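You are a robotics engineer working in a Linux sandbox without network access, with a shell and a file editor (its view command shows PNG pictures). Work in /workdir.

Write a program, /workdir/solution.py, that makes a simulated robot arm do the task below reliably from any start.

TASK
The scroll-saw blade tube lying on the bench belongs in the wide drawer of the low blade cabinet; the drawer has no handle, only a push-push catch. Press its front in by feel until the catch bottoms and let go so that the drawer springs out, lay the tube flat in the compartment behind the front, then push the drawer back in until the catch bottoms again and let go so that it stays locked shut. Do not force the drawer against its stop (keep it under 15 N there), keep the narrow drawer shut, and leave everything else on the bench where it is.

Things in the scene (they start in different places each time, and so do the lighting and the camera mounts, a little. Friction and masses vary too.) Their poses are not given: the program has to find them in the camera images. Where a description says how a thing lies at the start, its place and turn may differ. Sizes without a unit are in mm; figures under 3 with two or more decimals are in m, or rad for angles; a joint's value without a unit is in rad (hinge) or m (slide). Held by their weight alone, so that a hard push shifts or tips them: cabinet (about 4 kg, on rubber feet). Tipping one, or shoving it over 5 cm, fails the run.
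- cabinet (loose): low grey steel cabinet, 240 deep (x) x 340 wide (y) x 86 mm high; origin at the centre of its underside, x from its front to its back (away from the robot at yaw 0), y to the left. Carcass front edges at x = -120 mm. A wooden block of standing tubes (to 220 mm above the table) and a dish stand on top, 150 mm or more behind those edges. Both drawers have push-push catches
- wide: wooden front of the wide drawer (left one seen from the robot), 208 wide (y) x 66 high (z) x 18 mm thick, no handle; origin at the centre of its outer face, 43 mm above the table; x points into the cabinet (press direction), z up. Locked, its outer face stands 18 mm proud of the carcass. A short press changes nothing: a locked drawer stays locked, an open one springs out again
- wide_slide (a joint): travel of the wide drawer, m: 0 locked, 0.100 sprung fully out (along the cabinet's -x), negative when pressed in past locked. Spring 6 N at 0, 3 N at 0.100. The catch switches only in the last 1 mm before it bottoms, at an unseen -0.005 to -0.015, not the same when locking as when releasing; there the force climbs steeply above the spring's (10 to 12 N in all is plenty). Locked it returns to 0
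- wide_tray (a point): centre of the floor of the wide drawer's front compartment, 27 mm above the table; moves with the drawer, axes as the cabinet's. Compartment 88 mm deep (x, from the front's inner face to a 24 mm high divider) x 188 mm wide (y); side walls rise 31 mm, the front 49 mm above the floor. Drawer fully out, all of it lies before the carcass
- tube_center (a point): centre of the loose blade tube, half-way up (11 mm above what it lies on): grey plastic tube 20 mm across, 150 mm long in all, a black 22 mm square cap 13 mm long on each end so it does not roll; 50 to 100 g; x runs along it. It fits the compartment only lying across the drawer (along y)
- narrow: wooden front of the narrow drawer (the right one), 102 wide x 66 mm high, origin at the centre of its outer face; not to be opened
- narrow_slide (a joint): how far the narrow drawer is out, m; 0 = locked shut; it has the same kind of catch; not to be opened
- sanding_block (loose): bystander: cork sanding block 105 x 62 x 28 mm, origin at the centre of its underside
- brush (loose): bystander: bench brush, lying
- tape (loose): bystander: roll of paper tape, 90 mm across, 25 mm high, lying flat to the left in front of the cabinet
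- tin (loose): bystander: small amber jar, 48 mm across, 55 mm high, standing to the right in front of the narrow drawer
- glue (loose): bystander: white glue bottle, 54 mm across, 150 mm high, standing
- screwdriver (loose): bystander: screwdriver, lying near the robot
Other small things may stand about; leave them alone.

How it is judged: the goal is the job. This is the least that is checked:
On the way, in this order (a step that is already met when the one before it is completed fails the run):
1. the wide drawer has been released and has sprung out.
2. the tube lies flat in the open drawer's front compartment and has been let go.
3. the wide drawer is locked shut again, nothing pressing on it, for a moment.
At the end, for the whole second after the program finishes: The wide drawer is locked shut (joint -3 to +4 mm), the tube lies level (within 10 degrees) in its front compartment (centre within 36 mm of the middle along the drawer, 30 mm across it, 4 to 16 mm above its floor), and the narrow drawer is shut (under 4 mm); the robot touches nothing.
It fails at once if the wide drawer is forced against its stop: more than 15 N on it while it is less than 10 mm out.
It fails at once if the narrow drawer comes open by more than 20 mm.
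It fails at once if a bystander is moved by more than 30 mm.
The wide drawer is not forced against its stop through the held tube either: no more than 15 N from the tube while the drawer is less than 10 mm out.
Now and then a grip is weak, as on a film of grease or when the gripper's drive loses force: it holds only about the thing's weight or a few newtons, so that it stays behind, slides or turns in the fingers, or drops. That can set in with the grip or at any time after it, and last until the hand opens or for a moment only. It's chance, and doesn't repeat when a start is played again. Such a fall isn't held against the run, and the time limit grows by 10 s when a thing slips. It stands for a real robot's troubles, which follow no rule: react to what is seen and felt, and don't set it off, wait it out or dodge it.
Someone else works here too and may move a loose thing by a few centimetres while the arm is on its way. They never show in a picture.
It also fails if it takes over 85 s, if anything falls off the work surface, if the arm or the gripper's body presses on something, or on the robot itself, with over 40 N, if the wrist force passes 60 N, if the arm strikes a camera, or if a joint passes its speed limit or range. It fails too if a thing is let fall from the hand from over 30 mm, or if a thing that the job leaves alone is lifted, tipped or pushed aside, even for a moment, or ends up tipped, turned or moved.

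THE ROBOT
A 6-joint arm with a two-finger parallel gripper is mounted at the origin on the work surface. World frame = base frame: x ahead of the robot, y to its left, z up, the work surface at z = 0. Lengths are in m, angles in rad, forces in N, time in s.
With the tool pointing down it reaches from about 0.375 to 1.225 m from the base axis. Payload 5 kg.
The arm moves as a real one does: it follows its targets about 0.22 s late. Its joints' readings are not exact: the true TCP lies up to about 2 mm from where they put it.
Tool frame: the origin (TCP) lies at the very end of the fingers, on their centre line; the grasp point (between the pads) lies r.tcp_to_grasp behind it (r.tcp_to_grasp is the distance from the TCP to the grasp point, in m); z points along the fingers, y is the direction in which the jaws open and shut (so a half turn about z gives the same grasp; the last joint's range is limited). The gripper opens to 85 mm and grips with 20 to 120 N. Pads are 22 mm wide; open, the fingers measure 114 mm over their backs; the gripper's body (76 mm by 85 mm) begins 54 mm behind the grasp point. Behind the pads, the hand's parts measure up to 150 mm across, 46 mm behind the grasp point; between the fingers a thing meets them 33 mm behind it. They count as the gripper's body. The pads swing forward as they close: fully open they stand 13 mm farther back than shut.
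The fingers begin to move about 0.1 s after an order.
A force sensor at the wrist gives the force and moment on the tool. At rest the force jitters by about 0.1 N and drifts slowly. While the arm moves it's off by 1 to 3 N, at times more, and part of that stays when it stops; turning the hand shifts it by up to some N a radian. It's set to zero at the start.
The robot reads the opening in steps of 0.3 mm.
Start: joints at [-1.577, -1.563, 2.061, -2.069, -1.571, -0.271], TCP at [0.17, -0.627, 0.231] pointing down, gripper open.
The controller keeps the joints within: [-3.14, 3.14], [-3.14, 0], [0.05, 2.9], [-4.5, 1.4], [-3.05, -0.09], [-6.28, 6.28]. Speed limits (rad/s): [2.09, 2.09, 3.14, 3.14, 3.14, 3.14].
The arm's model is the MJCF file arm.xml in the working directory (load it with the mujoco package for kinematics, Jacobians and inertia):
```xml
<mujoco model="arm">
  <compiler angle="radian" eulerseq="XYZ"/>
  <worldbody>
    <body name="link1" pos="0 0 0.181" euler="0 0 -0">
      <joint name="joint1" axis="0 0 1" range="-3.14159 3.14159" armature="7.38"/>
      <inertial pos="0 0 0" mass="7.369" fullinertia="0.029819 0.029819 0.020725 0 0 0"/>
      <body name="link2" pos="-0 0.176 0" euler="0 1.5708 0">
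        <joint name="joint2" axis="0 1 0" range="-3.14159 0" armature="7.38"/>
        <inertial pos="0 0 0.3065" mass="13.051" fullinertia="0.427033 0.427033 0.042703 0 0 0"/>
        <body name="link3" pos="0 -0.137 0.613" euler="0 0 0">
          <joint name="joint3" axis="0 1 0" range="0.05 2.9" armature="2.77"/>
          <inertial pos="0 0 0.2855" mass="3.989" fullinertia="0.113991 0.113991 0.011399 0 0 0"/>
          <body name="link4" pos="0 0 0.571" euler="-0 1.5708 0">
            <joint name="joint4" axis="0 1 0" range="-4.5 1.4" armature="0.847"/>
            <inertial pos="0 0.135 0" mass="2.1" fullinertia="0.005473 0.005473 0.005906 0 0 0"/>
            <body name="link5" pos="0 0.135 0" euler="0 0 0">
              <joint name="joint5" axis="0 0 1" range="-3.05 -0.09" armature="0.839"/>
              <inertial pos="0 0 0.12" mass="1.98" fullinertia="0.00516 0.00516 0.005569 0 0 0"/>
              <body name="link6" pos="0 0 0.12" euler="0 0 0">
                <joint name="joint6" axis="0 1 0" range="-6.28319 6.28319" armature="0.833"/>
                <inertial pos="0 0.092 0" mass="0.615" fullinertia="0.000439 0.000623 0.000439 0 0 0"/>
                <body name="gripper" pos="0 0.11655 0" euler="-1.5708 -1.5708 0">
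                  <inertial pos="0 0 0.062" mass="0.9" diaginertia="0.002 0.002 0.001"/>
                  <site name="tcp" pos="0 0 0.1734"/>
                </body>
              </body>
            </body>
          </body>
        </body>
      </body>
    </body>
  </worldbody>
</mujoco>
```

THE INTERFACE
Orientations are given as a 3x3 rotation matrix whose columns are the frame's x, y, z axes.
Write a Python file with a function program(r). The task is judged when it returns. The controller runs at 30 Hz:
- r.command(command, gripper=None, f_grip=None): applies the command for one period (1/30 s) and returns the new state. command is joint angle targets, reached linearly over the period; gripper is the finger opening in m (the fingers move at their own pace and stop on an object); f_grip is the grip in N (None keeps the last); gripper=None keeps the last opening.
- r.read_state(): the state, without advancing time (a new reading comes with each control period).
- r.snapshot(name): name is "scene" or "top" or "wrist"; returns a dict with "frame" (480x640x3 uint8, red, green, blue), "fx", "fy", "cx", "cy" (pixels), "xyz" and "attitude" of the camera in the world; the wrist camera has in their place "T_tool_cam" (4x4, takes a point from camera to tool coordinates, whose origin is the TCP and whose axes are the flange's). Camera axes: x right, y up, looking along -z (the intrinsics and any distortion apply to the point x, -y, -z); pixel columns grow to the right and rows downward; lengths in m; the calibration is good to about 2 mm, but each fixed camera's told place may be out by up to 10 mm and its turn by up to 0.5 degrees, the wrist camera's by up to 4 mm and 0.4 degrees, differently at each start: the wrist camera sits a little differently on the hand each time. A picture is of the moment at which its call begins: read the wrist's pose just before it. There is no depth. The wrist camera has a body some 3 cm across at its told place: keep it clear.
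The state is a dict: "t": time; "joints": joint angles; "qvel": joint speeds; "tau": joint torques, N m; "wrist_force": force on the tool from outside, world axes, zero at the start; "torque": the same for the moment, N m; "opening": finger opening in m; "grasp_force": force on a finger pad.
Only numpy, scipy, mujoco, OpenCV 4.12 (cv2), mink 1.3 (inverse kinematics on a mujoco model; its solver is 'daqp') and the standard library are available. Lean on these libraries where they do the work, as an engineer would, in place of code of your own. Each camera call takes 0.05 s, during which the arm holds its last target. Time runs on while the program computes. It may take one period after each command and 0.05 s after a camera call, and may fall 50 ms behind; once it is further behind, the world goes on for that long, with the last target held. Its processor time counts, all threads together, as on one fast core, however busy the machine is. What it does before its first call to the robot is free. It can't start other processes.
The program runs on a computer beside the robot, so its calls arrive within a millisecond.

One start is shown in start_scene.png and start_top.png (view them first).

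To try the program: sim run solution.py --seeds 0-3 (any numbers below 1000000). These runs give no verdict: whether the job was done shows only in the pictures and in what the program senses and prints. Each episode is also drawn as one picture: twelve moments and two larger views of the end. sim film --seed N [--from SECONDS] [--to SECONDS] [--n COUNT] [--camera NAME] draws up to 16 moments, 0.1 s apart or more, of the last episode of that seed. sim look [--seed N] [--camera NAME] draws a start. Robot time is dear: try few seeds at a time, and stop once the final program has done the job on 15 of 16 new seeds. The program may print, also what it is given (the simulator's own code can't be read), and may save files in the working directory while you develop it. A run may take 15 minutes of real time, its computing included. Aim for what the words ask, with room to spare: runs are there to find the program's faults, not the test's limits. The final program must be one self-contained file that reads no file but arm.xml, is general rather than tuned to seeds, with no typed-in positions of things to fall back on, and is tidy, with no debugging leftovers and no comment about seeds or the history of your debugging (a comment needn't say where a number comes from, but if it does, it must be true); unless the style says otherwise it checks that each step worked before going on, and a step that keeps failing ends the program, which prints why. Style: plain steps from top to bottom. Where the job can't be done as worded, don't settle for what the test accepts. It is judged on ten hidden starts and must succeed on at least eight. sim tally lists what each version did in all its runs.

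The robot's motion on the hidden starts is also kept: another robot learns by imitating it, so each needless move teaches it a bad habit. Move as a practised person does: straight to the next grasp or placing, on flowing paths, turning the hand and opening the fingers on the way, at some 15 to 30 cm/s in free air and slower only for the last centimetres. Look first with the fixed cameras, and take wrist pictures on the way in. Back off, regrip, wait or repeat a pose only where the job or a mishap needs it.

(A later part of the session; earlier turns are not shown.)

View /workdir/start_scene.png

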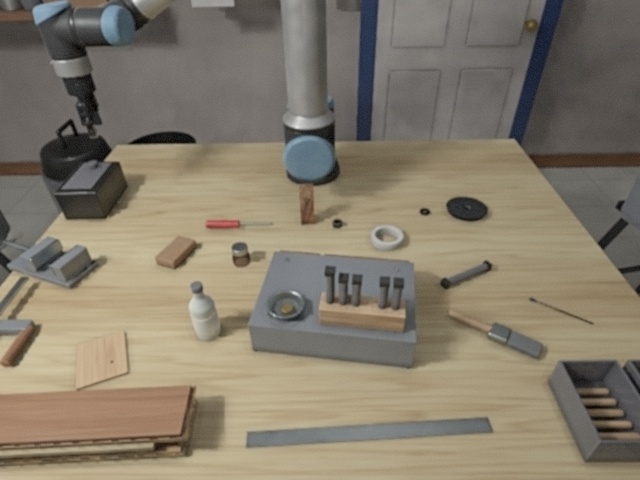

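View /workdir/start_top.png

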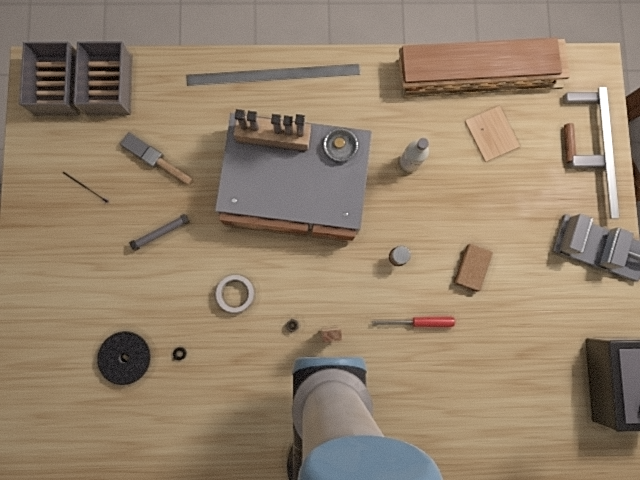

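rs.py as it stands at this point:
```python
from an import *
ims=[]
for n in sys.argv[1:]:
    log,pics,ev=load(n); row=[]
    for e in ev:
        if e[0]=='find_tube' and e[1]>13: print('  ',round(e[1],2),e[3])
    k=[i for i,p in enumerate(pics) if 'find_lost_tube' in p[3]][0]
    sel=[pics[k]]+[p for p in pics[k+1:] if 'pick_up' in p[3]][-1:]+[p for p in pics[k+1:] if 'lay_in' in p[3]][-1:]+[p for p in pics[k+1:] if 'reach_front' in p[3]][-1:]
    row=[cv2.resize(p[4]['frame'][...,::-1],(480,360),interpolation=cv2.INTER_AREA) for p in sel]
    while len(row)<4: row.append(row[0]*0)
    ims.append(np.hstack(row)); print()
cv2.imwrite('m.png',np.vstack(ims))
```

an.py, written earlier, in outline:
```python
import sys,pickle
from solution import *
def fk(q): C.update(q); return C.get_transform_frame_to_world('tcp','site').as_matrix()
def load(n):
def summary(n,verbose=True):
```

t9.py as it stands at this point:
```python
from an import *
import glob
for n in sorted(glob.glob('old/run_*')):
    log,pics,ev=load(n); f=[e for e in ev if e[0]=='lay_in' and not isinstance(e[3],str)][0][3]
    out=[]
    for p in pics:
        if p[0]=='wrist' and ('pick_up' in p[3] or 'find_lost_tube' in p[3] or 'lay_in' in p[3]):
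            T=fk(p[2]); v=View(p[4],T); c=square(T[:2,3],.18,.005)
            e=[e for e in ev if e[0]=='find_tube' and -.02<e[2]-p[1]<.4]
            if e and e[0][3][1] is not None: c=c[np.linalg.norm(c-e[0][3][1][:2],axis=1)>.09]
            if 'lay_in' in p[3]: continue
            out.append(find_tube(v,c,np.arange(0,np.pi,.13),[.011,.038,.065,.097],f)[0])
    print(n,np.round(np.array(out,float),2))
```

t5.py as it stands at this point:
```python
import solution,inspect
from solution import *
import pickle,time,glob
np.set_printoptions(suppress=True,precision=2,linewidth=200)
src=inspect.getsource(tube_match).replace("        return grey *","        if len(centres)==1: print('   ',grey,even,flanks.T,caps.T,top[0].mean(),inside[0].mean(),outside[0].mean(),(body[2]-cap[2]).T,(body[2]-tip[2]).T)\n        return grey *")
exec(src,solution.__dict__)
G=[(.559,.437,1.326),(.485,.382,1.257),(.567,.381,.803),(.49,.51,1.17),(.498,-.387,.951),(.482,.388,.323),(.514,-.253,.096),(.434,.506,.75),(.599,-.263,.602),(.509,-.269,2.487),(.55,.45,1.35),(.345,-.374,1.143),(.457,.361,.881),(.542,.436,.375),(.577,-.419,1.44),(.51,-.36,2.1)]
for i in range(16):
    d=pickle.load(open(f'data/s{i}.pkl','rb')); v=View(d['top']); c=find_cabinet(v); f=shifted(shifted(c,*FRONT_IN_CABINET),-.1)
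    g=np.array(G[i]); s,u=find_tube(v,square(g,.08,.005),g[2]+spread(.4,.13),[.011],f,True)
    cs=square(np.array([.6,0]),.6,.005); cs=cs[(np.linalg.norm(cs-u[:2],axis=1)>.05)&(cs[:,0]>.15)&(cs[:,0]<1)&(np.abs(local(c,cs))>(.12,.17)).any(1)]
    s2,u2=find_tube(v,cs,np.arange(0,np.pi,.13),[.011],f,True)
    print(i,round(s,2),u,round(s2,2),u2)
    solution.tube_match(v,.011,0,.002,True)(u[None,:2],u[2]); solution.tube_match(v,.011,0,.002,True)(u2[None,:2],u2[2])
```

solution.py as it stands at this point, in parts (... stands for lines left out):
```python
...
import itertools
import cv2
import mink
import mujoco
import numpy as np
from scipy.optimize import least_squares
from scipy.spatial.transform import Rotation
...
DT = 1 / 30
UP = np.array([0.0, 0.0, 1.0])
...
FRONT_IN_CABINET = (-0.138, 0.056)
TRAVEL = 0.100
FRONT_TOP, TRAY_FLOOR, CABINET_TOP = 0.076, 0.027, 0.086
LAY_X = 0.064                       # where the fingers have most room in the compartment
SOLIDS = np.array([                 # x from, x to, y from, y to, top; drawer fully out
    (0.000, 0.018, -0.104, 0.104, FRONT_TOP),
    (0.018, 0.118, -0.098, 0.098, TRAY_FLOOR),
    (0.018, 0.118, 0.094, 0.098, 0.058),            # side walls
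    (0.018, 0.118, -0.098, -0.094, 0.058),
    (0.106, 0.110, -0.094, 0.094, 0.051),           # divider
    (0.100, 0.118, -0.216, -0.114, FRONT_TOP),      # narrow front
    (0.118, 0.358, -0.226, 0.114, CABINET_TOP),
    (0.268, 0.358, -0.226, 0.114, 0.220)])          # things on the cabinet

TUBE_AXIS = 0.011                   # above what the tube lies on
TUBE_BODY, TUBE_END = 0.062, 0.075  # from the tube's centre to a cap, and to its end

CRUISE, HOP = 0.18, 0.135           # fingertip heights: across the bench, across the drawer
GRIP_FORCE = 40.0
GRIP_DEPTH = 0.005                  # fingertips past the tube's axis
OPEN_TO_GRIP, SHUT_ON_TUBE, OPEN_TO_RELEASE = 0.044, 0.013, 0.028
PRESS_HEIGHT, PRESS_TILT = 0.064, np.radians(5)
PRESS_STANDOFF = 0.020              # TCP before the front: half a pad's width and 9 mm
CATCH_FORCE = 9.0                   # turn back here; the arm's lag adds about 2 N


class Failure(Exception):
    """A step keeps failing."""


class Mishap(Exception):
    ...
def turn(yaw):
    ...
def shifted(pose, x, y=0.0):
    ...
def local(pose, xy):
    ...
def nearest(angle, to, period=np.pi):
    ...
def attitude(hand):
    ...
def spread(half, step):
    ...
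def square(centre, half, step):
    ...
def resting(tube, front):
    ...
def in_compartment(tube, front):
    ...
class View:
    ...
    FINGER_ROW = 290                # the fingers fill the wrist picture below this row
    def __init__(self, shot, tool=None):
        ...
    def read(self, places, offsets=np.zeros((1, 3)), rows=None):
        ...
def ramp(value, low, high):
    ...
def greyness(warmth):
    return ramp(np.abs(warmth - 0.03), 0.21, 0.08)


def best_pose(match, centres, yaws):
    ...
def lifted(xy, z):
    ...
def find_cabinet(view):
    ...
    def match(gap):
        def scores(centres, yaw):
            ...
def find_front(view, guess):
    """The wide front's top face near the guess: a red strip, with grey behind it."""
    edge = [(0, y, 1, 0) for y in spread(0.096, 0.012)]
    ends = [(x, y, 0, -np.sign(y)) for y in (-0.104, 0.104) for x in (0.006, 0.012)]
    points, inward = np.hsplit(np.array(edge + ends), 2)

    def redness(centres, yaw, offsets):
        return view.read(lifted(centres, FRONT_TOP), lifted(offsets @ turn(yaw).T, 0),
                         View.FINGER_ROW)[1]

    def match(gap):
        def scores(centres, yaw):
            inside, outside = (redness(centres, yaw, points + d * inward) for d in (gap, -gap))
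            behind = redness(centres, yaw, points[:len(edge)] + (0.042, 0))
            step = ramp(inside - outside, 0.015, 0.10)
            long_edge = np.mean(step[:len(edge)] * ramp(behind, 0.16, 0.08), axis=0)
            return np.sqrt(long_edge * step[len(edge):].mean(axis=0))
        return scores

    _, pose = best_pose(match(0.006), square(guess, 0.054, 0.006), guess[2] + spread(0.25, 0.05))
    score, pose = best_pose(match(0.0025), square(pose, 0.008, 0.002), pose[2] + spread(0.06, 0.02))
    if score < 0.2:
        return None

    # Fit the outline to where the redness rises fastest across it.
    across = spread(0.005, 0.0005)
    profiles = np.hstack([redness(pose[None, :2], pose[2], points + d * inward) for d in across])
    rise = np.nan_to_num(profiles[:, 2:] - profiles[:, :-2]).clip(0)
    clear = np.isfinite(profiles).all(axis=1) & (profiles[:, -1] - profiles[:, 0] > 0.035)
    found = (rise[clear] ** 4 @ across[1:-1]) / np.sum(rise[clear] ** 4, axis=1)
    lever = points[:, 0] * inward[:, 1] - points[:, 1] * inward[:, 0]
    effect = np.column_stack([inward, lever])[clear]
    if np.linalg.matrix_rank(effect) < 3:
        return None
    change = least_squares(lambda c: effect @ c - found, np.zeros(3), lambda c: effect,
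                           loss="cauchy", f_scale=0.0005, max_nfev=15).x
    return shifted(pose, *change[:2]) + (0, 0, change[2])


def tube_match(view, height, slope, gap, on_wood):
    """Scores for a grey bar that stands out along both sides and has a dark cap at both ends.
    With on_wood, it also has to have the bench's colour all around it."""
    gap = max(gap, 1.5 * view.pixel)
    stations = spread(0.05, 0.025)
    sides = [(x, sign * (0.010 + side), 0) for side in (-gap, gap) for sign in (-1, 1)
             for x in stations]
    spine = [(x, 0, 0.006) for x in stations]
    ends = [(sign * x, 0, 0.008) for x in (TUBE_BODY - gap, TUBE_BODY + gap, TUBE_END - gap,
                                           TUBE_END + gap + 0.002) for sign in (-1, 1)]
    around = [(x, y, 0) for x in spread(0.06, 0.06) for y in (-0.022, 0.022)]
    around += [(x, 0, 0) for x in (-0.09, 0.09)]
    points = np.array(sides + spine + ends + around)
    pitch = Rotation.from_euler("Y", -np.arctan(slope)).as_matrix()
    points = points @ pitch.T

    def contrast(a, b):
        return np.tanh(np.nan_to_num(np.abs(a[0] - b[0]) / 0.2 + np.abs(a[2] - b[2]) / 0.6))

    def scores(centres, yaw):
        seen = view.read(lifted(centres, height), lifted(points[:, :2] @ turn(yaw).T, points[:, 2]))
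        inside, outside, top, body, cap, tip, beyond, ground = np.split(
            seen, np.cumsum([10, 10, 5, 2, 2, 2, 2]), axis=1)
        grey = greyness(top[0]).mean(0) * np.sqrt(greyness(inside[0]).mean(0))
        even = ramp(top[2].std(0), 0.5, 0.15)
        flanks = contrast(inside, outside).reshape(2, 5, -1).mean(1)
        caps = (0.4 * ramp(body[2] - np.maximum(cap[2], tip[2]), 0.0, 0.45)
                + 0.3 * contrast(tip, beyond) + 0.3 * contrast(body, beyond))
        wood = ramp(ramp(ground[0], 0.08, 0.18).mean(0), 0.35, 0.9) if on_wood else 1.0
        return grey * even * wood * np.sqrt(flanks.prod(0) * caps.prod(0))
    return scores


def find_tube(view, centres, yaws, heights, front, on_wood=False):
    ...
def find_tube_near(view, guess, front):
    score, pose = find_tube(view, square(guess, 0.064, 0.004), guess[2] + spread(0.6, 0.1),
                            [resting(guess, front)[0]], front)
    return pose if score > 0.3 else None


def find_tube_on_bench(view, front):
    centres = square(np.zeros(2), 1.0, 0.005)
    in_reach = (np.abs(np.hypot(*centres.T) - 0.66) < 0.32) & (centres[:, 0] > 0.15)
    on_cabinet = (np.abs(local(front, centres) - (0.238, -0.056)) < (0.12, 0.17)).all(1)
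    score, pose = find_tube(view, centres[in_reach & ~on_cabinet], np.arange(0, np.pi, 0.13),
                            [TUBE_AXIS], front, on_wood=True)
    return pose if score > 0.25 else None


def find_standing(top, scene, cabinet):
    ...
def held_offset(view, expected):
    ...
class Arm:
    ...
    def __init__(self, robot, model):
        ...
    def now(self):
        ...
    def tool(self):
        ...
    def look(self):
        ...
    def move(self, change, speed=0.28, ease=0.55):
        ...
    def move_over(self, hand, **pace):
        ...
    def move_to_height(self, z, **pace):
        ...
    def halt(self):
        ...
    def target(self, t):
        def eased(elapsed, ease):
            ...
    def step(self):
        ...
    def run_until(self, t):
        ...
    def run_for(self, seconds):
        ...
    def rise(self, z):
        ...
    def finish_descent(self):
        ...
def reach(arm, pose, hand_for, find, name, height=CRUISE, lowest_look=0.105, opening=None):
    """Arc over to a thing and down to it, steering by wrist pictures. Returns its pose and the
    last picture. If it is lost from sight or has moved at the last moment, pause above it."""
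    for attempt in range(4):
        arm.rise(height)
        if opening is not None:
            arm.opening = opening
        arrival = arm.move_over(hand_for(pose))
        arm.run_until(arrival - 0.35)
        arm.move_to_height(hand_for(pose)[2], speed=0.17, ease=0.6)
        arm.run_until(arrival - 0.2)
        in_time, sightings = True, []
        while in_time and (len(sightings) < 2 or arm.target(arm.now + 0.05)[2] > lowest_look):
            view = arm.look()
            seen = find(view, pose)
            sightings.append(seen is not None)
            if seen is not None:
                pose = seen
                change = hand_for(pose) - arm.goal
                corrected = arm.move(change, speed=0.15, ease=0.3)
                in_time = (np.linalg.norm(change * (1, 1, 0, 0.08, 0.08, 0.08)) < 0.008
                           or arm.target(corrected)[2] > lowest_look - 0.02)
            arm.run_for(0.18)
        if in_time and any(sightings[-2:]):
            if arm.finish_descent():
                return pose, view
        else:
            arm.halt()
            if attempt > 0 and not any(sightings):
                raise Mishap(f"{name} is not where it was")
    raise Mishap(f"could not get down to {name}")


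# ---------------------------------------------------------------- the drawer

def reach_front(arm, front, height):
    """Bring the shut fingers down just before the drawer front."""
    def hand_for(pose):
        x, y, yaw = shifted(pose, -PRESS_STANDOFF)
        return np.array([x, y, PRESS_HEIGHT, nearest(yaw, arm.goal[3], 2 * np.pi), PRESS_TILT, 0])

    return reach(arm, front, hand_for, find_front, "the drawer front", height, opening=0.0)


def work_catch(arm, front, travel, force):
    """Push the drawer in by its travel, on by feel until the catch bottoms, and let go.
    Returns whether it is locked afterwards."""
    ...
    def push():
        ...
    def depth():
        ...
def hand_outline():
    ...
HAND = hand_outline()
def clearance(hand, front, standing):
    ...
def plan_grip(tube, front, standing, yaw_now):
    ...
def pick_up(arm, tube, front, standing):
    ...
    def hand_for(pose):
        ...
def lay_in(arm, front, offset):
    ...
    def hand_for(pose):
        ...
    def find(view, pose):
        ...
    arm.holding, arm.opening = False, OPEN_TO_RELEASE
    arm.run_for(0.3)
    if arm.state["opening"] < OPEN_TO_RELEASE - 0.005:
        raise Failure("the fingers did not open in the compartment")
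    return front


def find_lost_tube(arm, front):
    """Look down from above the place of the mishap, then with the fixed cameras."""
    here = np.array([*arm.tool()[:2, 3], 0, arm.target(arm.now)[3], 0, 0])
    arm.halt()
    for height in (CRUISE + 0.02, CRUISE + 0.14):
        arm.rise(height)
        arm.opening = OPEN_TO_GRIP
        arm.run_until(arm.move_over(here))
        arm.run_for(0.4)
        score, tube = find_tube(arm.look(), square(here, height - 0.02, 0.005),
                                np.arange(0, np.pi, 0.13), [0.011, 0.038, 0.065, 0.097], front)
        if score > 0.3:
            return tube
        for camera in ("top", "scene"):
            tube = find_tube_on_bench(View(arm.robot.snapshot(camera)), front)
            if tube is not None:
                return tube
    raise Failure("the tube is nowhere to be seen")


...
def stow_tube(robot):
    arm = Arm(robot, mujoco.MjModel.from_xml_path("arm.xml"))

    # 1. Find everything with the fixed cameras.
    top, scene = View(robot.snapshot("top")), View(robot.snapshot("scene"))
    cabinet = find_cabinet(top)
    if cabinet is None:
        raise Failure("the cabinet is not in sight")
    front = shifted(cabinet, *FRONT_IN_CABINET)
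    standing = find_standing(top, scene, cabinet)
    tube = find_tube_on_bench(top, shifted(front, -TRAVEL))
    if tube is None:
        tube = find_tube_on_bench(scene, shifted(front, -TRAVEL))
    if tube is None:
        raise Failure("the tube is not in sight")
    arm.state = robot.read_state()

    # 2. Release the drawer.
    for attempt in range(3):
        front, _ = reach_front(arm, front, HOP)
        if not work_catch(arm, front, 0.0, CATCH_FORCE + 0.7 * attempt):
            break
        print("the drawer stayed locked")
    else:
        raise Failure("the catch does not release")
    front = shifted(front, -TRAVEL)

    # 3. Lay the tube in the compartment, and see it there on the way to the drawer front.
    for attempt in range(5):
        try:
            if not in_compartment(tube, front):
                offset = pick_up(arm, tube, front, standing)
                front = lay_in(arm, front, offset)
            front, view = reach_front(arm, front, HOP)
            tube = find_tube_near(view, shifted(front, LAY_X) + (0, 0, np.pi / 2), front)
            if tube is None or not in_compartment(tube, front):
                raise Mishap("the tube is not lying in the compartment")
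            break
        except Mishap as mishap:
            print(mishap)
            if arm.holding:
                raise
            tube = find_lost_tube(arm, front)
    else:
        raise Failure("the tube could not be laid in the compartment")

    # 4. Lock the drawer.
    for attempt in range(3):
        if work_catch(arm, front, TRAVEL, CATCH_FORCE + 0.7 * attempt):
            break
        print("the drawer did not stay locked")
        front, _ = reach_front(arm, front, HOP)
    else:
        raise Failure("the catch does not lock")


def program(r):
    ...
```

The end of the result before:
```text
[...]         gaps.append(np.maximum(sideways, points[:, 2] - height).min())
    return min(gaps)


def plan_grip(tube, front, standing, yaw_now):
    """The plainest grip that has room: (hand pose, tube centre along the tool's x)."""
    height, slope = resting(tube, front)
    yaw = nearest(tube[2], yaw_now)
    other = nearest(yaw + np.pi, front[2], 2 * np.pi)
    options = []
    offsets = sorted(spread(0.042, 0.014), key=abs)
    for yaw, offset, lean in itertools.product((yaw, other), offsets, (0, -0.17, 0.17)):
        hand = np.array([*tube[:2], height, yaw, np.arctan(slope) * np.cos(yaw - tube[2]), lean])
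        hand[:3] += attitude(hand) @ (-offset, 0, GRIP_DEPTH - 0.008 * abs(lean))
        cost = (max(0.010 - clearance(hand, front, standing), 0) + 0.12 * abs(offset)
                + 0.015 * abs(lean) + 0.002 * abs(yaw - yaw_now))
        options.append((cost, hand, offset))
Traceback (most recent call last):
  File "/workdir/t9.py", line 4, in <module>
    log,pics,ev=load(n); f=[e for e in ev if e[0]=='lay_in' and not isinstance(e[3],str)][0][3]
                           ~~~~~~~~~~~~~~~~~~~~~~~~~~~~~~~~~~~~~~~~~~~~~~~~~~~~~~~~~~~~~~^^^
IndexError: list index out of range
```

```bash
cd /workdir; python - <<'E'
s=open('solution.py').read()
def rep(a,b):
    global s
    assert s.count(a)==1,(s.count(a),a); s=s.replace(a,b)
rep("    return pose if score > 0.3 else None\n\n\ndef find_tube_on_bench(view, front):","    return pose if score > TUBE_SEEN else None\n\n\ndef find_tube_on_bench(view, front, least_score):\n    \"\"\"The tube anywhere within the arm's reach, except on the cabinet or just behind it.\"\"\"")
rep("return pose if score > 0.25 else None","return pose if score > least_score else None")
rep("(0.238, -0.056)) < (0.12, 0.17)","(0.268, -0.056)) < (0.15, 0.17)")
rep("        if score > 0.3:\n","        if score > TUBE_SEEN:\n")
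rep("View(arm.robot.snapshot(camera)), front)","View(arm.robot.snapshot(camera)), front, 0.4)")
rep("find_tube_on_bench(top, shifted(front, -TRAVEL))","find_tube_on_bench(top, shifted(front, -TRAVEL), 0.25)")
rep("find_tube_on_bench(scene, shifted(front, -TRAVEL))","find_tube_on_bench(scene, shifted(front, -TRAVEL), 0.25)")
rep("# from the tube's centre to a cap, and to its end\n","# from the tube's centre to a cap, and to its end\nTUBE_SEEN = 0.45                    # least match score in a wrist picture\n")
rep("adds about 2 N","adds 1 to 2 N")
rep("def reach_front(arm, front, height):","def reach_front(arm, front):")
rep('"the drawer front", height, opening','"the drawer front", HOP, opening')
s=s.replace("reach_front(arm, front, HOP)","reach_front(arm, front)")
rep("np.array(sides + spine + ends + around)\n    pitch = Rotation.from_euler(\"Y\", -np.arctan(slope)).as_matrix()\n    points = points @ pitch.T\n","Rotation.from_euler(\"Y\", -np.arctan(slope)).apply(sides + spine + ends + around)\n")
open('solution.py','w').write(s)
E
cat > inj3.py <<'E'
_li=lay_in; _n=[]
def lay_in(arm,front,o):
    if not _n:
        _n.append(1); arm.rise(CRUISE); x,y,_=shifted(front,*_P); arm.run_until(arm.move_over(np.array([x,y,0,arm.goal[3],0,0]))); arm.opening=.024; arm.run_for(.1); arm.opening=SHUT_ON_TUBE
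    return _li(arm,front,o)
E
(cat solution.py wrap.py inj3.py; echo "_P=(.16,-.15)") > dev.py; sim run dev.py --seeds 9
(cat solution.py wrap.py inj3.py; echo "_P=(.07,-.03)") > dev.py; sim run dev.py --seeds 6;  python an.py q $(ls -tr data/run_*); python rs.py $(ls -tr data/run_*)
```

View /workdir/m.png

```text
seed 9: ran (27.59 s, 0.28 s of it while the program computed)
  peaks (forces smoothed over 0.04 s; joint_speed as a share of its limit): {'wrist_N': 16.56, 'joint_speed': 0.43}; upsets: ['tube was moved 22 mm at 10.9 s']
  printed:
    the tube slipped out of the fingers
    the compartment is not where it was
    stopped: the compartment is not where it was
    data/run_2117697248.pkl
seed 9 drawn, picture: /workdir/pics/film_33_9.png
1 run
seed 6: ran (43.88 s, 0.61 s of it while the program computed)
  peaks (forces smoothed over 0.04 s; joint_speed as a share of its limit): {'wrist_N': 12.23, 'joint_speed': 0.46}
  printed:
    the tube slipped out of the fingers
    could not get down to the tube
    the tube slipped out of the fingers
    done: the tube is in the drawer and the drawer is locked
    data/run_2310767777.pkl
seed 6 drawn, picture: /workdir/pics/film_34_6.png
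1 run
data/run_2117697248.pkl
  catch 5.0-9.0 -> False padpeak 11.0 at 8.3 wrist there [-10.5  -1.6   2.1] max|F| 10.8
  pick_up 9.0-14.6 0.0 maxdF [ 1.9  4.1 11.4] zmin 0.0063
  lay_in 17.0-17.1 EXC maxdF [2.3 2.6 3.1] zmin 0.1704
  pick_up 18.3-21.3 0.028 maxdF [ 3.1  3.4 13.8] zmin 0.0063
  lay_in 21.3-26.3 EXC maxdF [1.7 1.7 4.2] zmin 0.1045
data/run_2310767777.pkl
  catch 4.5-8.8 -> False padpeak 10.7 at 8.0 wrist there [-10.1   0.6   1.3] max|F| 10.2
  pick_up 8.8-12.2 0.0 maxdF [4.5 3.2 9.9] zmin 0.0077
  lay_in 14.4-14.6 EXC maxdF [1.6 3.  1.9] zmin 0.1378
  pick_up 15.6-19.7 EXC maxdF [1.  1.4 3.9] zmin 0.1475
  pick_up 21.1-25.6 0.0 maxdF [1.7 1.4 5.5] zmin 0.0870
  lay_in 25.6-26.0 EXC maxdF [1.8 2.5 5.4] zmin 0.0870
  pick_up 27.3-30.7 0.0 maxdF [1.7 2.2 5.1] zmin 0.0879
  lay_in 30.7-34.2 [ 0.4003  0.0382 -0.0215] maxdF [ 3.1  1.9 14.3] zmin 0.0336
  catch 37.1-42.6 -> True padpeak 10.0 at 41.2 wrist there [-10.3   0.2   1.3] max|F| 10.6
   13.13 (np.float32(0.43012178), array([ 0.4806, -0.2847,  2.4894]))
   13.38 (np.float32(0.47678643), array([ 0.4805, -0.2845,  2.4905]))
   18.27 (np.float32(0.5573413), array([ 0.4644, -0.0731,  2.3172]))
   19.26 (np.float32(0.45346275), array([ 0.464 , -0.0727,  2.3178]))
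   19.51 (np.float32(0.4416546), array([ 0.4649, -0.0722,  2.3203]))
   19.76 (np.float32(0.47211704), array([ 0.4649, -0.0721,  2.3198]))
   20.01 (np.float32(0.509255), array([ 0.4649, -0.0718,  2.3167]))

   15.58 (np.float32(0.51789504), array([0.4507, 0.008 , 0.0067]))
   16.37 (np.float32(0.44291875), array([0.45  , 0.0079, 0.0093]))
   16.62 (np.float32(0.54298747), array([ 0.4642,  0.0084, -0.0179]))
   17.5 (np.float32(0.47932902), array([0.4504, 0.008 , 0.0104]))
   18.38 (np.float32(0.46221578), array([0.4504, 0.008 , 0.0084]))
   18.63 (np.float32(0.50936806), array([ 0.4641,  0.0082, -0.0186]))
   19.52 (np.float32(0.47544134), array([0.4508, 0.0079, 0.0102]))
   21.07 (np.float32(0.4922485), array([0.4506, 0.0079, 0.0136]))
   21.81 (np.float32(0.43744677), array([0.4495, 0.008 , 0.0098]))
   22.06 (np.float32(0.54229975), array([ 0.4642,  0.0085, -0.0169]))
   22.94 (np.float32(0.4755234), array([ 0.4643,  0.0083, -0.016 ]))
   23.19 (np.float32(0.4821817), array([0.451 , 0.008 , 0.0101]))
   24.07 (np.float32(0.4959706), array([0.4501, 0.0078, 0.0131]))
   24.32 (np.float32(0.47389764), array([0.4505, 0.008 , 0.0076]))
   27.31 (np.float32(0.54581356), array([0.4498, 0.0075, 0.0526]))
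   28.27 (np.float32(0.6140928), array([0.4642, 0.0086, 0.033 ]))
   29.16 (np.float32(0.6017687), array([0.4641, 0.0086, 0.0337]))
   29.41 (np.float32(0.56355214), array([0.4644, 0.0085, 0.0331]))
   37.12 (np.float32(0.9065086), array([0.4656, 0.0365, 1.5519]))
```

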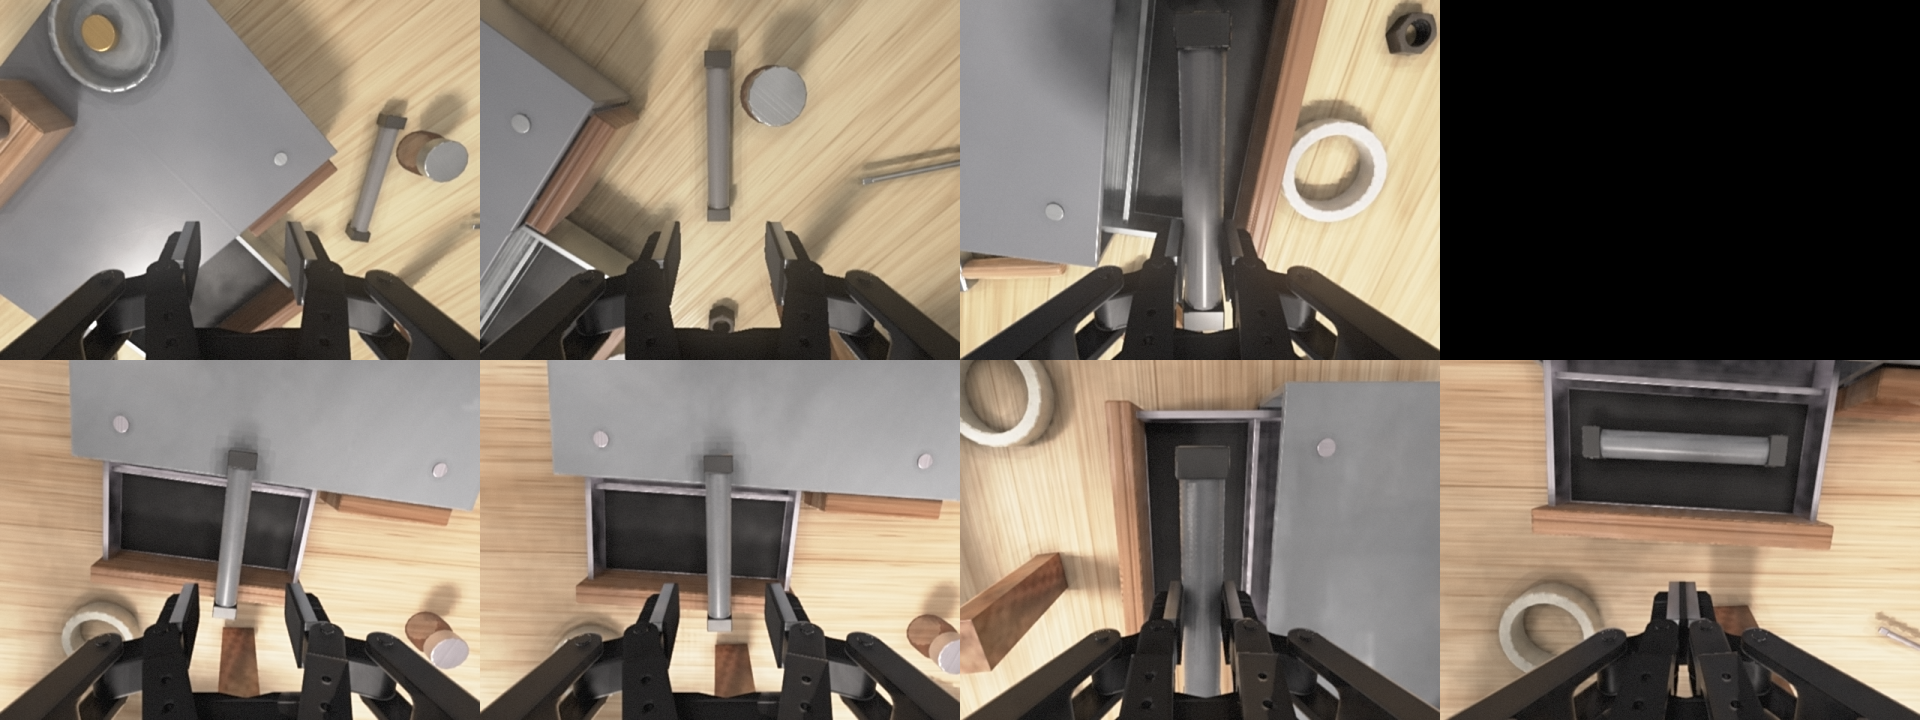

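```bash
cd /workdir; mv data/run_* old; cat > t10.py <<'E'
import solution,inspect
from an import *
np.set_printoptions(precision=2)
src=inspect.getsource(tube_match).replace("        return grey *","        if len(centres)==1: print('   g',grey,'e',even,'f',flanks.T,'c',caps.T,'w %.2f %.2f %.2f'%(top[0].mean(),inside[0].mean(),outside[0].mean()),(body[2]-cap[2]).T,(body[2]-tip[2]).T)\n        return grey *")
exec(src,solution.__dict__)
ims=[]
for n in sys.argv[1:]:
    log,pics,ev=load(n); f=shifted([e for e in ev if e[0]=='reach_front'][0][3],-.1)
    for p in pics:
        if p[0]=='wrist' and ('pick_up' in p[3] or 'find_lost_tube' in p[3]) and p[1]<20:
            e=[e for e in ev if e[0]=='find_tube' and -.02<e[2]-p[1]<.4][0]; v=View(p[4],fk(p[2])); u=e[3][1]
            print(round(p[1],2),round(float(e[3][0]),2),u*1000,end=''); solution.tube_match(v,*resting(u,f),.002,False)(u[None,:2],u[2]); ims.append(p[4]['frame'][...,::-1])
cv2.imwrite('m.png',np.vstack([np.hstack(ims[0:3]),np.hstack(ims[3:6])]))
E
python t10.py old/run_2117697248.pkl old/run_2310767777.pkl
```

View /workdir/m.png

```text
10.97 0.43 [ 480.9  -286.15 2490.28]   g [0.82] e [1.] f [[0.69 0.63]] c [[0.73 0.87]] w 0.08 0.15 0.29 [[0.37 0.41]] [[0.26 0.4 ]]
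11.22 0.42 [ 480.73 -285.28 2488.52]   g [0.79] e [1.] f [[0.71 0.58]] c [[0.77 0.92]] w 0.08 0.16 0.29 [[0.37 0.44]] [[0.31 0.42]]
11.47 0.45 [ 480.54 -284.93 2491.42]   g [0.81] e [1.] f [[0.72 0.6 ]] c [[0.8 0.9]] w 0.08 0.16 0.29 [[0.38 0.44]] [[0.33 0.39]]
12.58 0.43 [ 480.36 -284.79 2491.7 ]   g [0.78] e [1.] f [[0.73 0.59]] c [[0.8  0.88]] w 0.08 0.16 0.29 [[0.41 0.42]] [[0.34 0.38]]
12.83 0.41 [ 480.86 -284.78 2488.28]   g [0.76] e [1.] f [[0.71 0.57]] c [[0.81 0.88]] w 0.08 0.17 0.29 [[0.42 0.43]] [[0.36 0.39]]
13.08 0.43 [ 480.65 -284.71 2489.4 ]   g [0.78] e [1.] f [[0.74 0.57]] c [[0.81 0.91]] w 0.08 0.16 0.29 [[0.38 0.43]] [[0.34 0.4 ]]
13.33 0.48 [ 480.48 -284.48 2490.49]   g [0.82] e [1.] f [[0.76 0.6 ]] c [[0.83 0.9 ]] w 0.08 0.15 0.30 [[0.42 0.51]] [[0.35 0.38]]
18.22 0.56 [ 464.4   -73.15 2317.22]   g [0.88] e [1.] f [[0.57 0.81]] c [[0.92 0.95]] w 0.07 0.14 0.27 [[0.46 0.48]] [[0.44 0.5 ]]
19.21 0.45 [ 464.02  -72.7  2317.84]   g [0.76] e [1.] f [[0.74 0.66]] c [[0.87 0.84]] w 0.08 0.17 0.29 [[0.4  0.39]] [[0.39 0.35]]
19.46 0.44 [ 464.93  -72.25 2320.33]   g [0.74] e [1.] f [[0.74 0.71]] c [[0.88 0.77]] w 0.08 0.17 0.30 [[0.4  0.33]] [[0.4  0.28]]
19.71 0.47 [ 464.95  -72.08 2319.77]   g [0.76] e [1.] f [[0.78 0.73]] c [[0.89 0.76]] w 0.08 0.16 0.31 [[0.41 0.36]] [[0.42 0.26]]
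19.96 0.51 [ 464.86  -71.81 2316.66]   g [0.8] e [1.] f [[0.8  0.75]] c [[0.92 0.74]] w 0.08 0.16 0.30 [[0.44 0.38]] [[0.43 0.24]]
10.2 0.71 [ 514.76 -251.47   91.32]   g [1.] e [1.] f [[0.95 0.88]] c [[0.65 0.96]] w 0.01 0.08 0.35 [[0.49 0.45]] [[0.3  0.46]]
10.45 0.83 [ 513.65 -251.35   87.34]   g [0.99] e [1.] f [[0.95 0.87]] c [[0.87 0.96]] w 0.01 0.09 0.33 [[0.6  0.48]] [[0.35 0.48]]
10.7 0.78 [ 513.86 -251.19   88.98]   g [1.] e [1.] f [[0.95 0.87]] c [[0.78 0.97]] w 0.02 0.09 0.33 [[0.57 0.49]] [[0.26 0.49]]
10.95 0.8 [ 513.37 -251.04   85.04]   g [0.99] e [1.] f [[0.96 0.87]] c [[0.81 0.97]] w 0.02 0.08 0.33 [[0.69 0.46]] [[0.28 0.48]]
15.53 0.52 [450.67   8.02   6.66]   g [0.98] e [1.] f [[0.93 0.95]] c [[0.66 0.48]] w 0.02 0.06 0.19 [[0.08 0.02]] [[0.4  0.01]]
16.32 0.44 [449.98   7.85   9.31]   g [0.96] e [1.] f [[0.92 0.95]] c [[0.62 0.39]] w 0.02 0.06 0.19 [[ 0.04 -0.01]] [[ 0.17 -0.05]]
16.57 0.54 [464.24   8.38 -17.87]   g [1.] e [1.] f [[0.81 0.9 ]] c [[0.61 0.69]] w 0.02 0.05 0.14 [[0.63 0.45]] [[0.13 0.46]]
17.45 0.48 [450.43   8.01  10.38]   g [0.98] e [1.] f [[0.91 0.94]] c [[0.61 0.47]] w 0.02 0.06 0.19 [[0.01 0.01]] [[0.1  0.01]]
18.33 0.46 [450.37   8.01   8.37]   g [0.98] e [1.] f [[0.91 0.94]] c [[0.59 0.46]] w 0.02 0.05 0.19 [[-0.1  0. ]] [[ 0.1  -0.02]]
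18.58 0.51 [464.07   8.24 -18.64]   g [1.] e [1.] f [[0.79 0.9 ]] c [[0.53 0.67]] w 0.02 0.04 0.13 [[0.67 0.45]] [[0.12 0.43]]
19.47 0.48 [450.83   7.88  10.21]   g [0.97] e [1.] f [[0.9  0.95]] c [[0.62 0.46]] w 0.02 0.06 0.19 [[0.03 0.  ]] [[0.15 0.01]]
```

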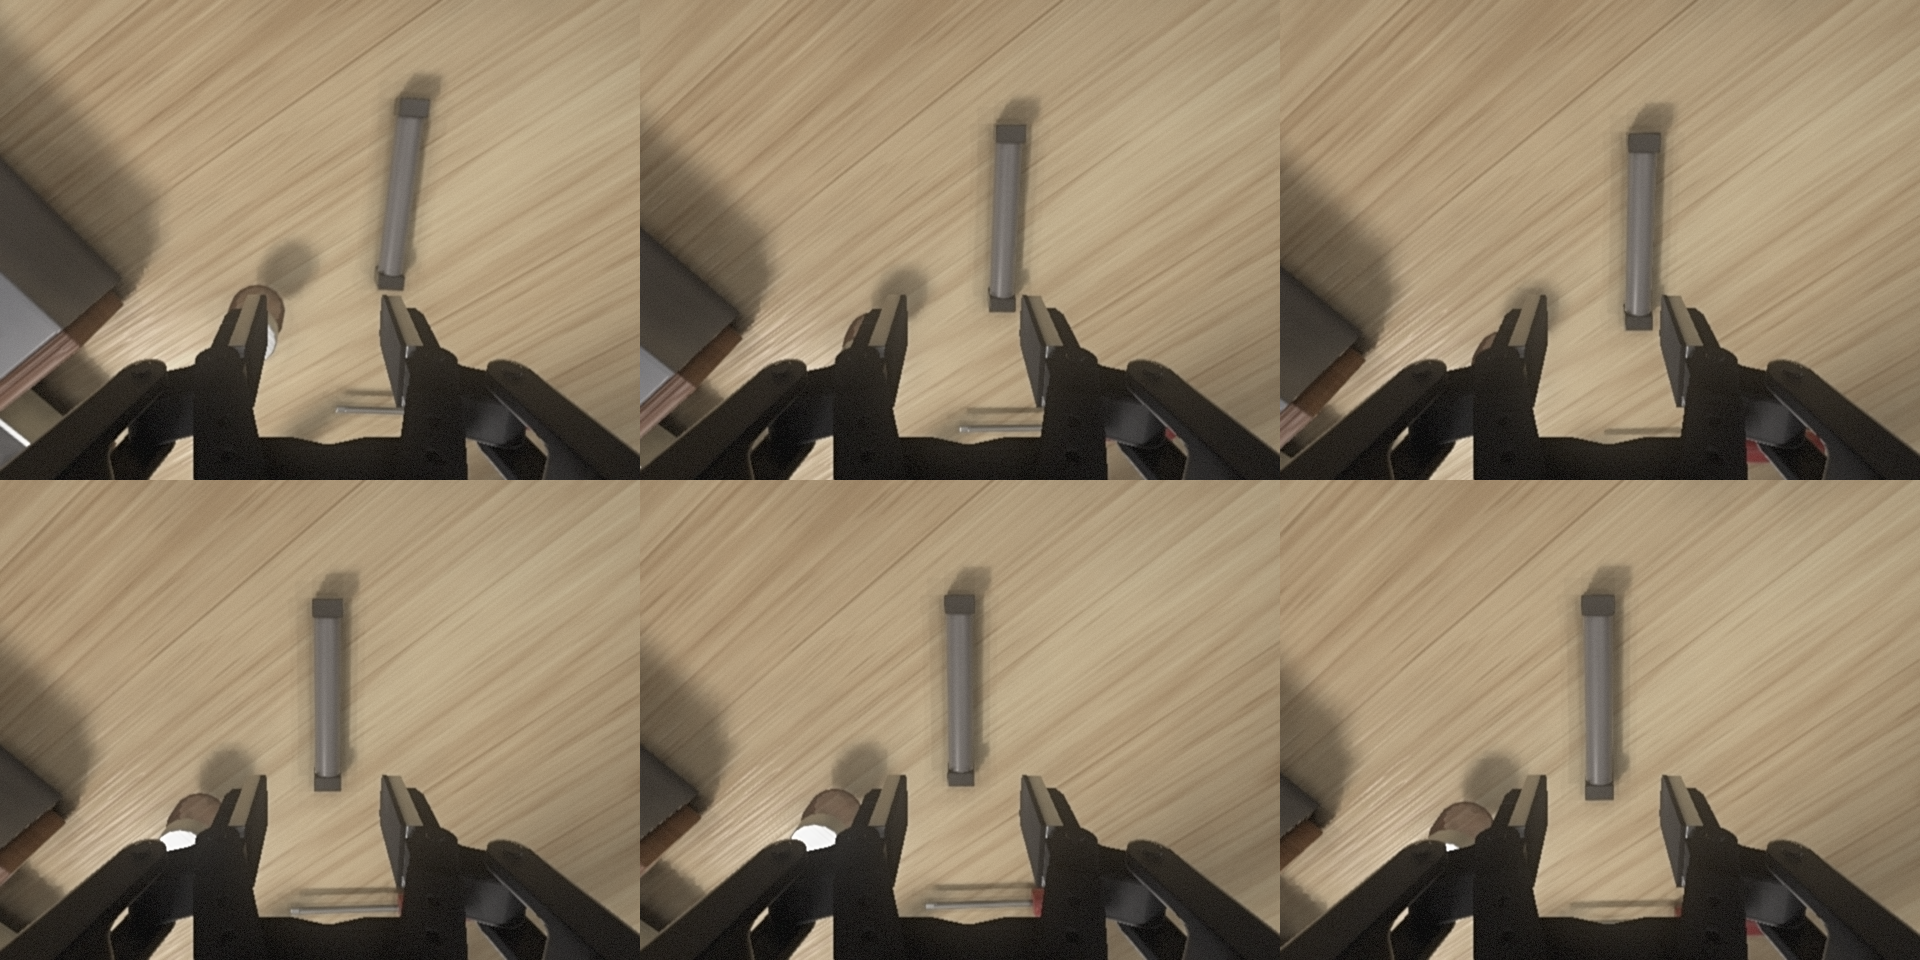

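```bash
cd /workdir; python - <<'E'
s=open('solution.py').read()
def rep(a,b):
    global s
    assert s.count(a)==1,(s.count(a),a); s=s.replace(a,b)
rep("ramp(np.abs(warmth - 0.03), 0.21, 0.08)","ramp(np.abs(warmth - 0.04), 0.20, 0.09)")
rep("grey = greyness(top[0]).mean(0) * np.sqrt(greyness(inside[0]).mean(0))","grey = greyness(top[0]).mean(0) * (0.8 + 0.2 * greyness(inside[0]).mean(0))")
rep("flanks = contrast(inside, outside).reshape(2, 5, -1).mean(1)","flanks = (contrast(inside, outside) + contrast(np.tile(top, (1, 2, 1)), outside)) / 2\n        flanks = flanks.reshape(2, 5, -1).mean(1)")
rep('''        caps = (0.4 * ramp(body[2] - np.maximum(cap[2], tip[2]), 0.0, 0.45)
                + 0.3 * contrast(tip, beyond) + 0.3 * contrast(body, beyond))''','''        darker = ramp(body[2] - np.maximum(cap[2], tip[2]), 0.0, 0.4)
        glinting = ramp(np.minimum(cap[2], tip[2]) - body[2], 0.0, 0.4) * greyness(tip[0])
        caps = (0.4 * darker + 0.25 * glinting
                + 0.3 * contrast(tip, beyond) + 0.3 * contrast(body, beyond))''')
rep("has a dark cap at both ends","has a cap at both ends")
rep("0.08, 0.08, 0.08)) < 0.008\n","0.08, 0.08, 0.08)) < tolerance\n")
rep("        in_time, sightings = True, []\n","        in_time, sightings, tolerance = True, [], 0.008 * (1 + attempt)\n")
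rep("            return np.sqrt(long_edge * step[len(edge):].mean(axis=0))","            return np.sqrt(long_edge * (0.25 + 0.75 * step[len(edge):].mean(axis=0)))")
rep('''    if np.linalg.matrix_rank(effect) < 3:
        return None
''','''    if clear[:len(edge)].sum() < 4:
        return None
''')
rep('''    return shifted(pose, *change[:2]) + (0, 0, change[2])
''','''    if not clear[len(edge):].any():     # neither end in sight: keep its place along the edge
        change[1] = local(pose, guess[:2])[1]
    return shifted(pose, *change[:2]) + (0, 0, change[2])
''')
open('solution.py','w').write(s)
E
cat > t9.py <<'E'
from an import *
import glob
np.set_printoptions(precision=2)
for n in sorted(glob.glob('old/run_*')):
    log,pics,ev=load(n); f=shifted([e for e in ev if e[0]=='reach_front'][0][3],-.1)
    pos=[];neg=[];dp=[];fr=[]
    for p in pics:
        if p[0]!='wrist': continue
        T=fk(p[2]); v=View(p[4],T)
        e=[e for e in ev if e[0]=='find_tube' and -.02<e[2]-p[1]<.25]
        if 'pick_up' in p[3] and e:
            u=e[0][3][1]; sc,w=find_tube(v,square(u+(.02,.02,0),.064,.004),u[2]+.05+spread(.6,.1),[resting(u,f)[0]],f); pos.append(sc); dp.append(np.linalg.norm(w[:2]-u[:2]))
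            c=square(T[:2,3],.18,.005); c=c[np.linalg.norm(c-u[:2],axis=1)>.09]
            neg.append(find_tube(v,c,np.arange(0,np.pi,.13),[.011,.038,.065,.097],f)[0])
        if 'lay_in' in p[3]:
            w=find_front(v,shifted(f,.01,.015)+(0,0,.03)); fr.append('None' if w is None else '%.0f,%.0f,%.3f'%(*local(f,w[:2])*1e3,w[2]-f[2]))
    print(n[-8:-4],'pos %.2f-%.2f'%(min(pos),max(pos)),'neg %.2f'%max(neg),'dp %.1f'%(max(dp)*1e3),' '.join(fr))
E
python t9.py; python t5.py | grep -v '^  '
```

```text
8107 pos 0.81-0.86 neg 0.44 dp 0.3 -1,-4,0.007 -2,-4,0.004 -2,-4,0.005
7167 pos 0.78-0.93 neg 0.42 dp 0.4 1,1,0.002 1,1,0.001 1,1,-0.002
7248 pos 0.59-0.67 neg 0.33 dp 0.3 -4,3,0.010 -4,2,0.011 -3,15,0.003 -5,25,0.025 -4,15,0.010 -3,15,0.001 2,16,-0.149 -2,17,-0.121 -8,18,-0.023
7777 pos 0.41-0.87 neg 0.41 dp 14.9 1,2,-0.002 1,2,-0.004 2,2,-0.000
7972 pos 0.80-0.83 neg 0.44 dp 0.1 -1,-4,0.007 -2,-4,0.004 -2,-4,0.006
8140 pos 0.85-0.88 neg 0.28 dp 0.3 -0,0,0.001 -0,0,0.002 -0,0,0.003
4415 pos 0.55-0.59 neg 0.38 dp 2.9 2,4,0.020 1,3,0.019 1,3,0.015
7789 pos 0.81-0.85 neg 0.43 dp 0.3 -1,-4,0.006 -2,-4,0.004 -2,-4,0.005
4628 pos 0.26-0.92 neg 0.47 dp 2.4 3,1,-0.002 4,-0,-0.000 4,-0,-0.002
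6938 pos 0.78-0.88 neg 0.42 dp 0.3 1,1,-0.002 1,1,-0.003 1,1,0.002
6108 pos 0.90-0.90 neg 0.37 dp 0.3 3,-0,0.009 3,-2,0.009 3,-2,0.008
7509 pos 0.81-0.86 neg 0.40 dp 0.1 -1,-4,0.006 -2,-4,0.004 -2,-4,0.005
6537 pos 0.83-0.84 neg 0.33 dp 0.1 -3,15,0.000 -2,5,0.000 -2,5,0.001
4316 pos 0.89-0.91 neg 0.36 dp 0.2 3,1,-0.011 4,-0,-0.000 4,-0,-0.002
5526 pos 0.73-0.88 neg 0.48 dp 0.2 1,-1,0.004 1,-1,0.008 1,-2,0.003
6551 pos 0.88-0.91 neg 0.42 dp 0.2 -0,-0,0.007 -1,-1,0.001 -0,-1,0.004
0306 pos 0.85-0.92 neg 0.38 dp 0.3 -0,0,-0.001 -0,0,0.001 -0,0,0.004
0 0.86 [0.56 0.44 1.32] 0.28 [0.87 0.57 1.49]
1 0.84 [0.48 0.38 1.25] 0.32 [0.89 0.56 1.5 ]
2 0.74 [0.57 0.38 0.79] 0.49 [0.89 0.56 1.68]
3 0.6 [0.48 0.48 1.26] 0.29 [ 0.75 -0.04  1.48]
4 0.81 [ 0.5  -0.39  0.94] 0.3 [0.89 0.56 1.57]
5 0.8 [0.48 0.39 0.32] 0.25 [ 0.95 -0.03  1.81]
6 0.77 [ 0.51 -0.25  0.09] 0.24 [0.87 0.56 1.5 ]
7 0.84 [0.43 0.51 0.75] 0.22 [0.94 0.28 1.44]
8 0.78 [ 0.6  -0.26  0.6 ] 0.32 [1.   0.5  2.98]
9 0.73 [ 0.51 -0.27  2.5 ] 0.29 [0.9  0.57 1.55]
10 0.73 [0.54 0.4  1.38] 0.27 [ 0.87 -0.11  1.46]
11 0.83 [ 0.34 -0.37  1.15] 0.2 [ 0.8  -0.12  1.56]
12 0.82 [0.46 0.36 0.87] 0.33 [0.93 0.51 0.13]
13 0.53 [0.54 0.44 0.38] 0.2 [ 0.89 -0.12  1.53]
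14 0.86 [ 0.58 -0.42  1.43] 0.36 [0.93 0.51 0.15]
15 0.54 [ 0.51 -0.42  2.09] 0.23 [0.93 0.51 0.14]
```

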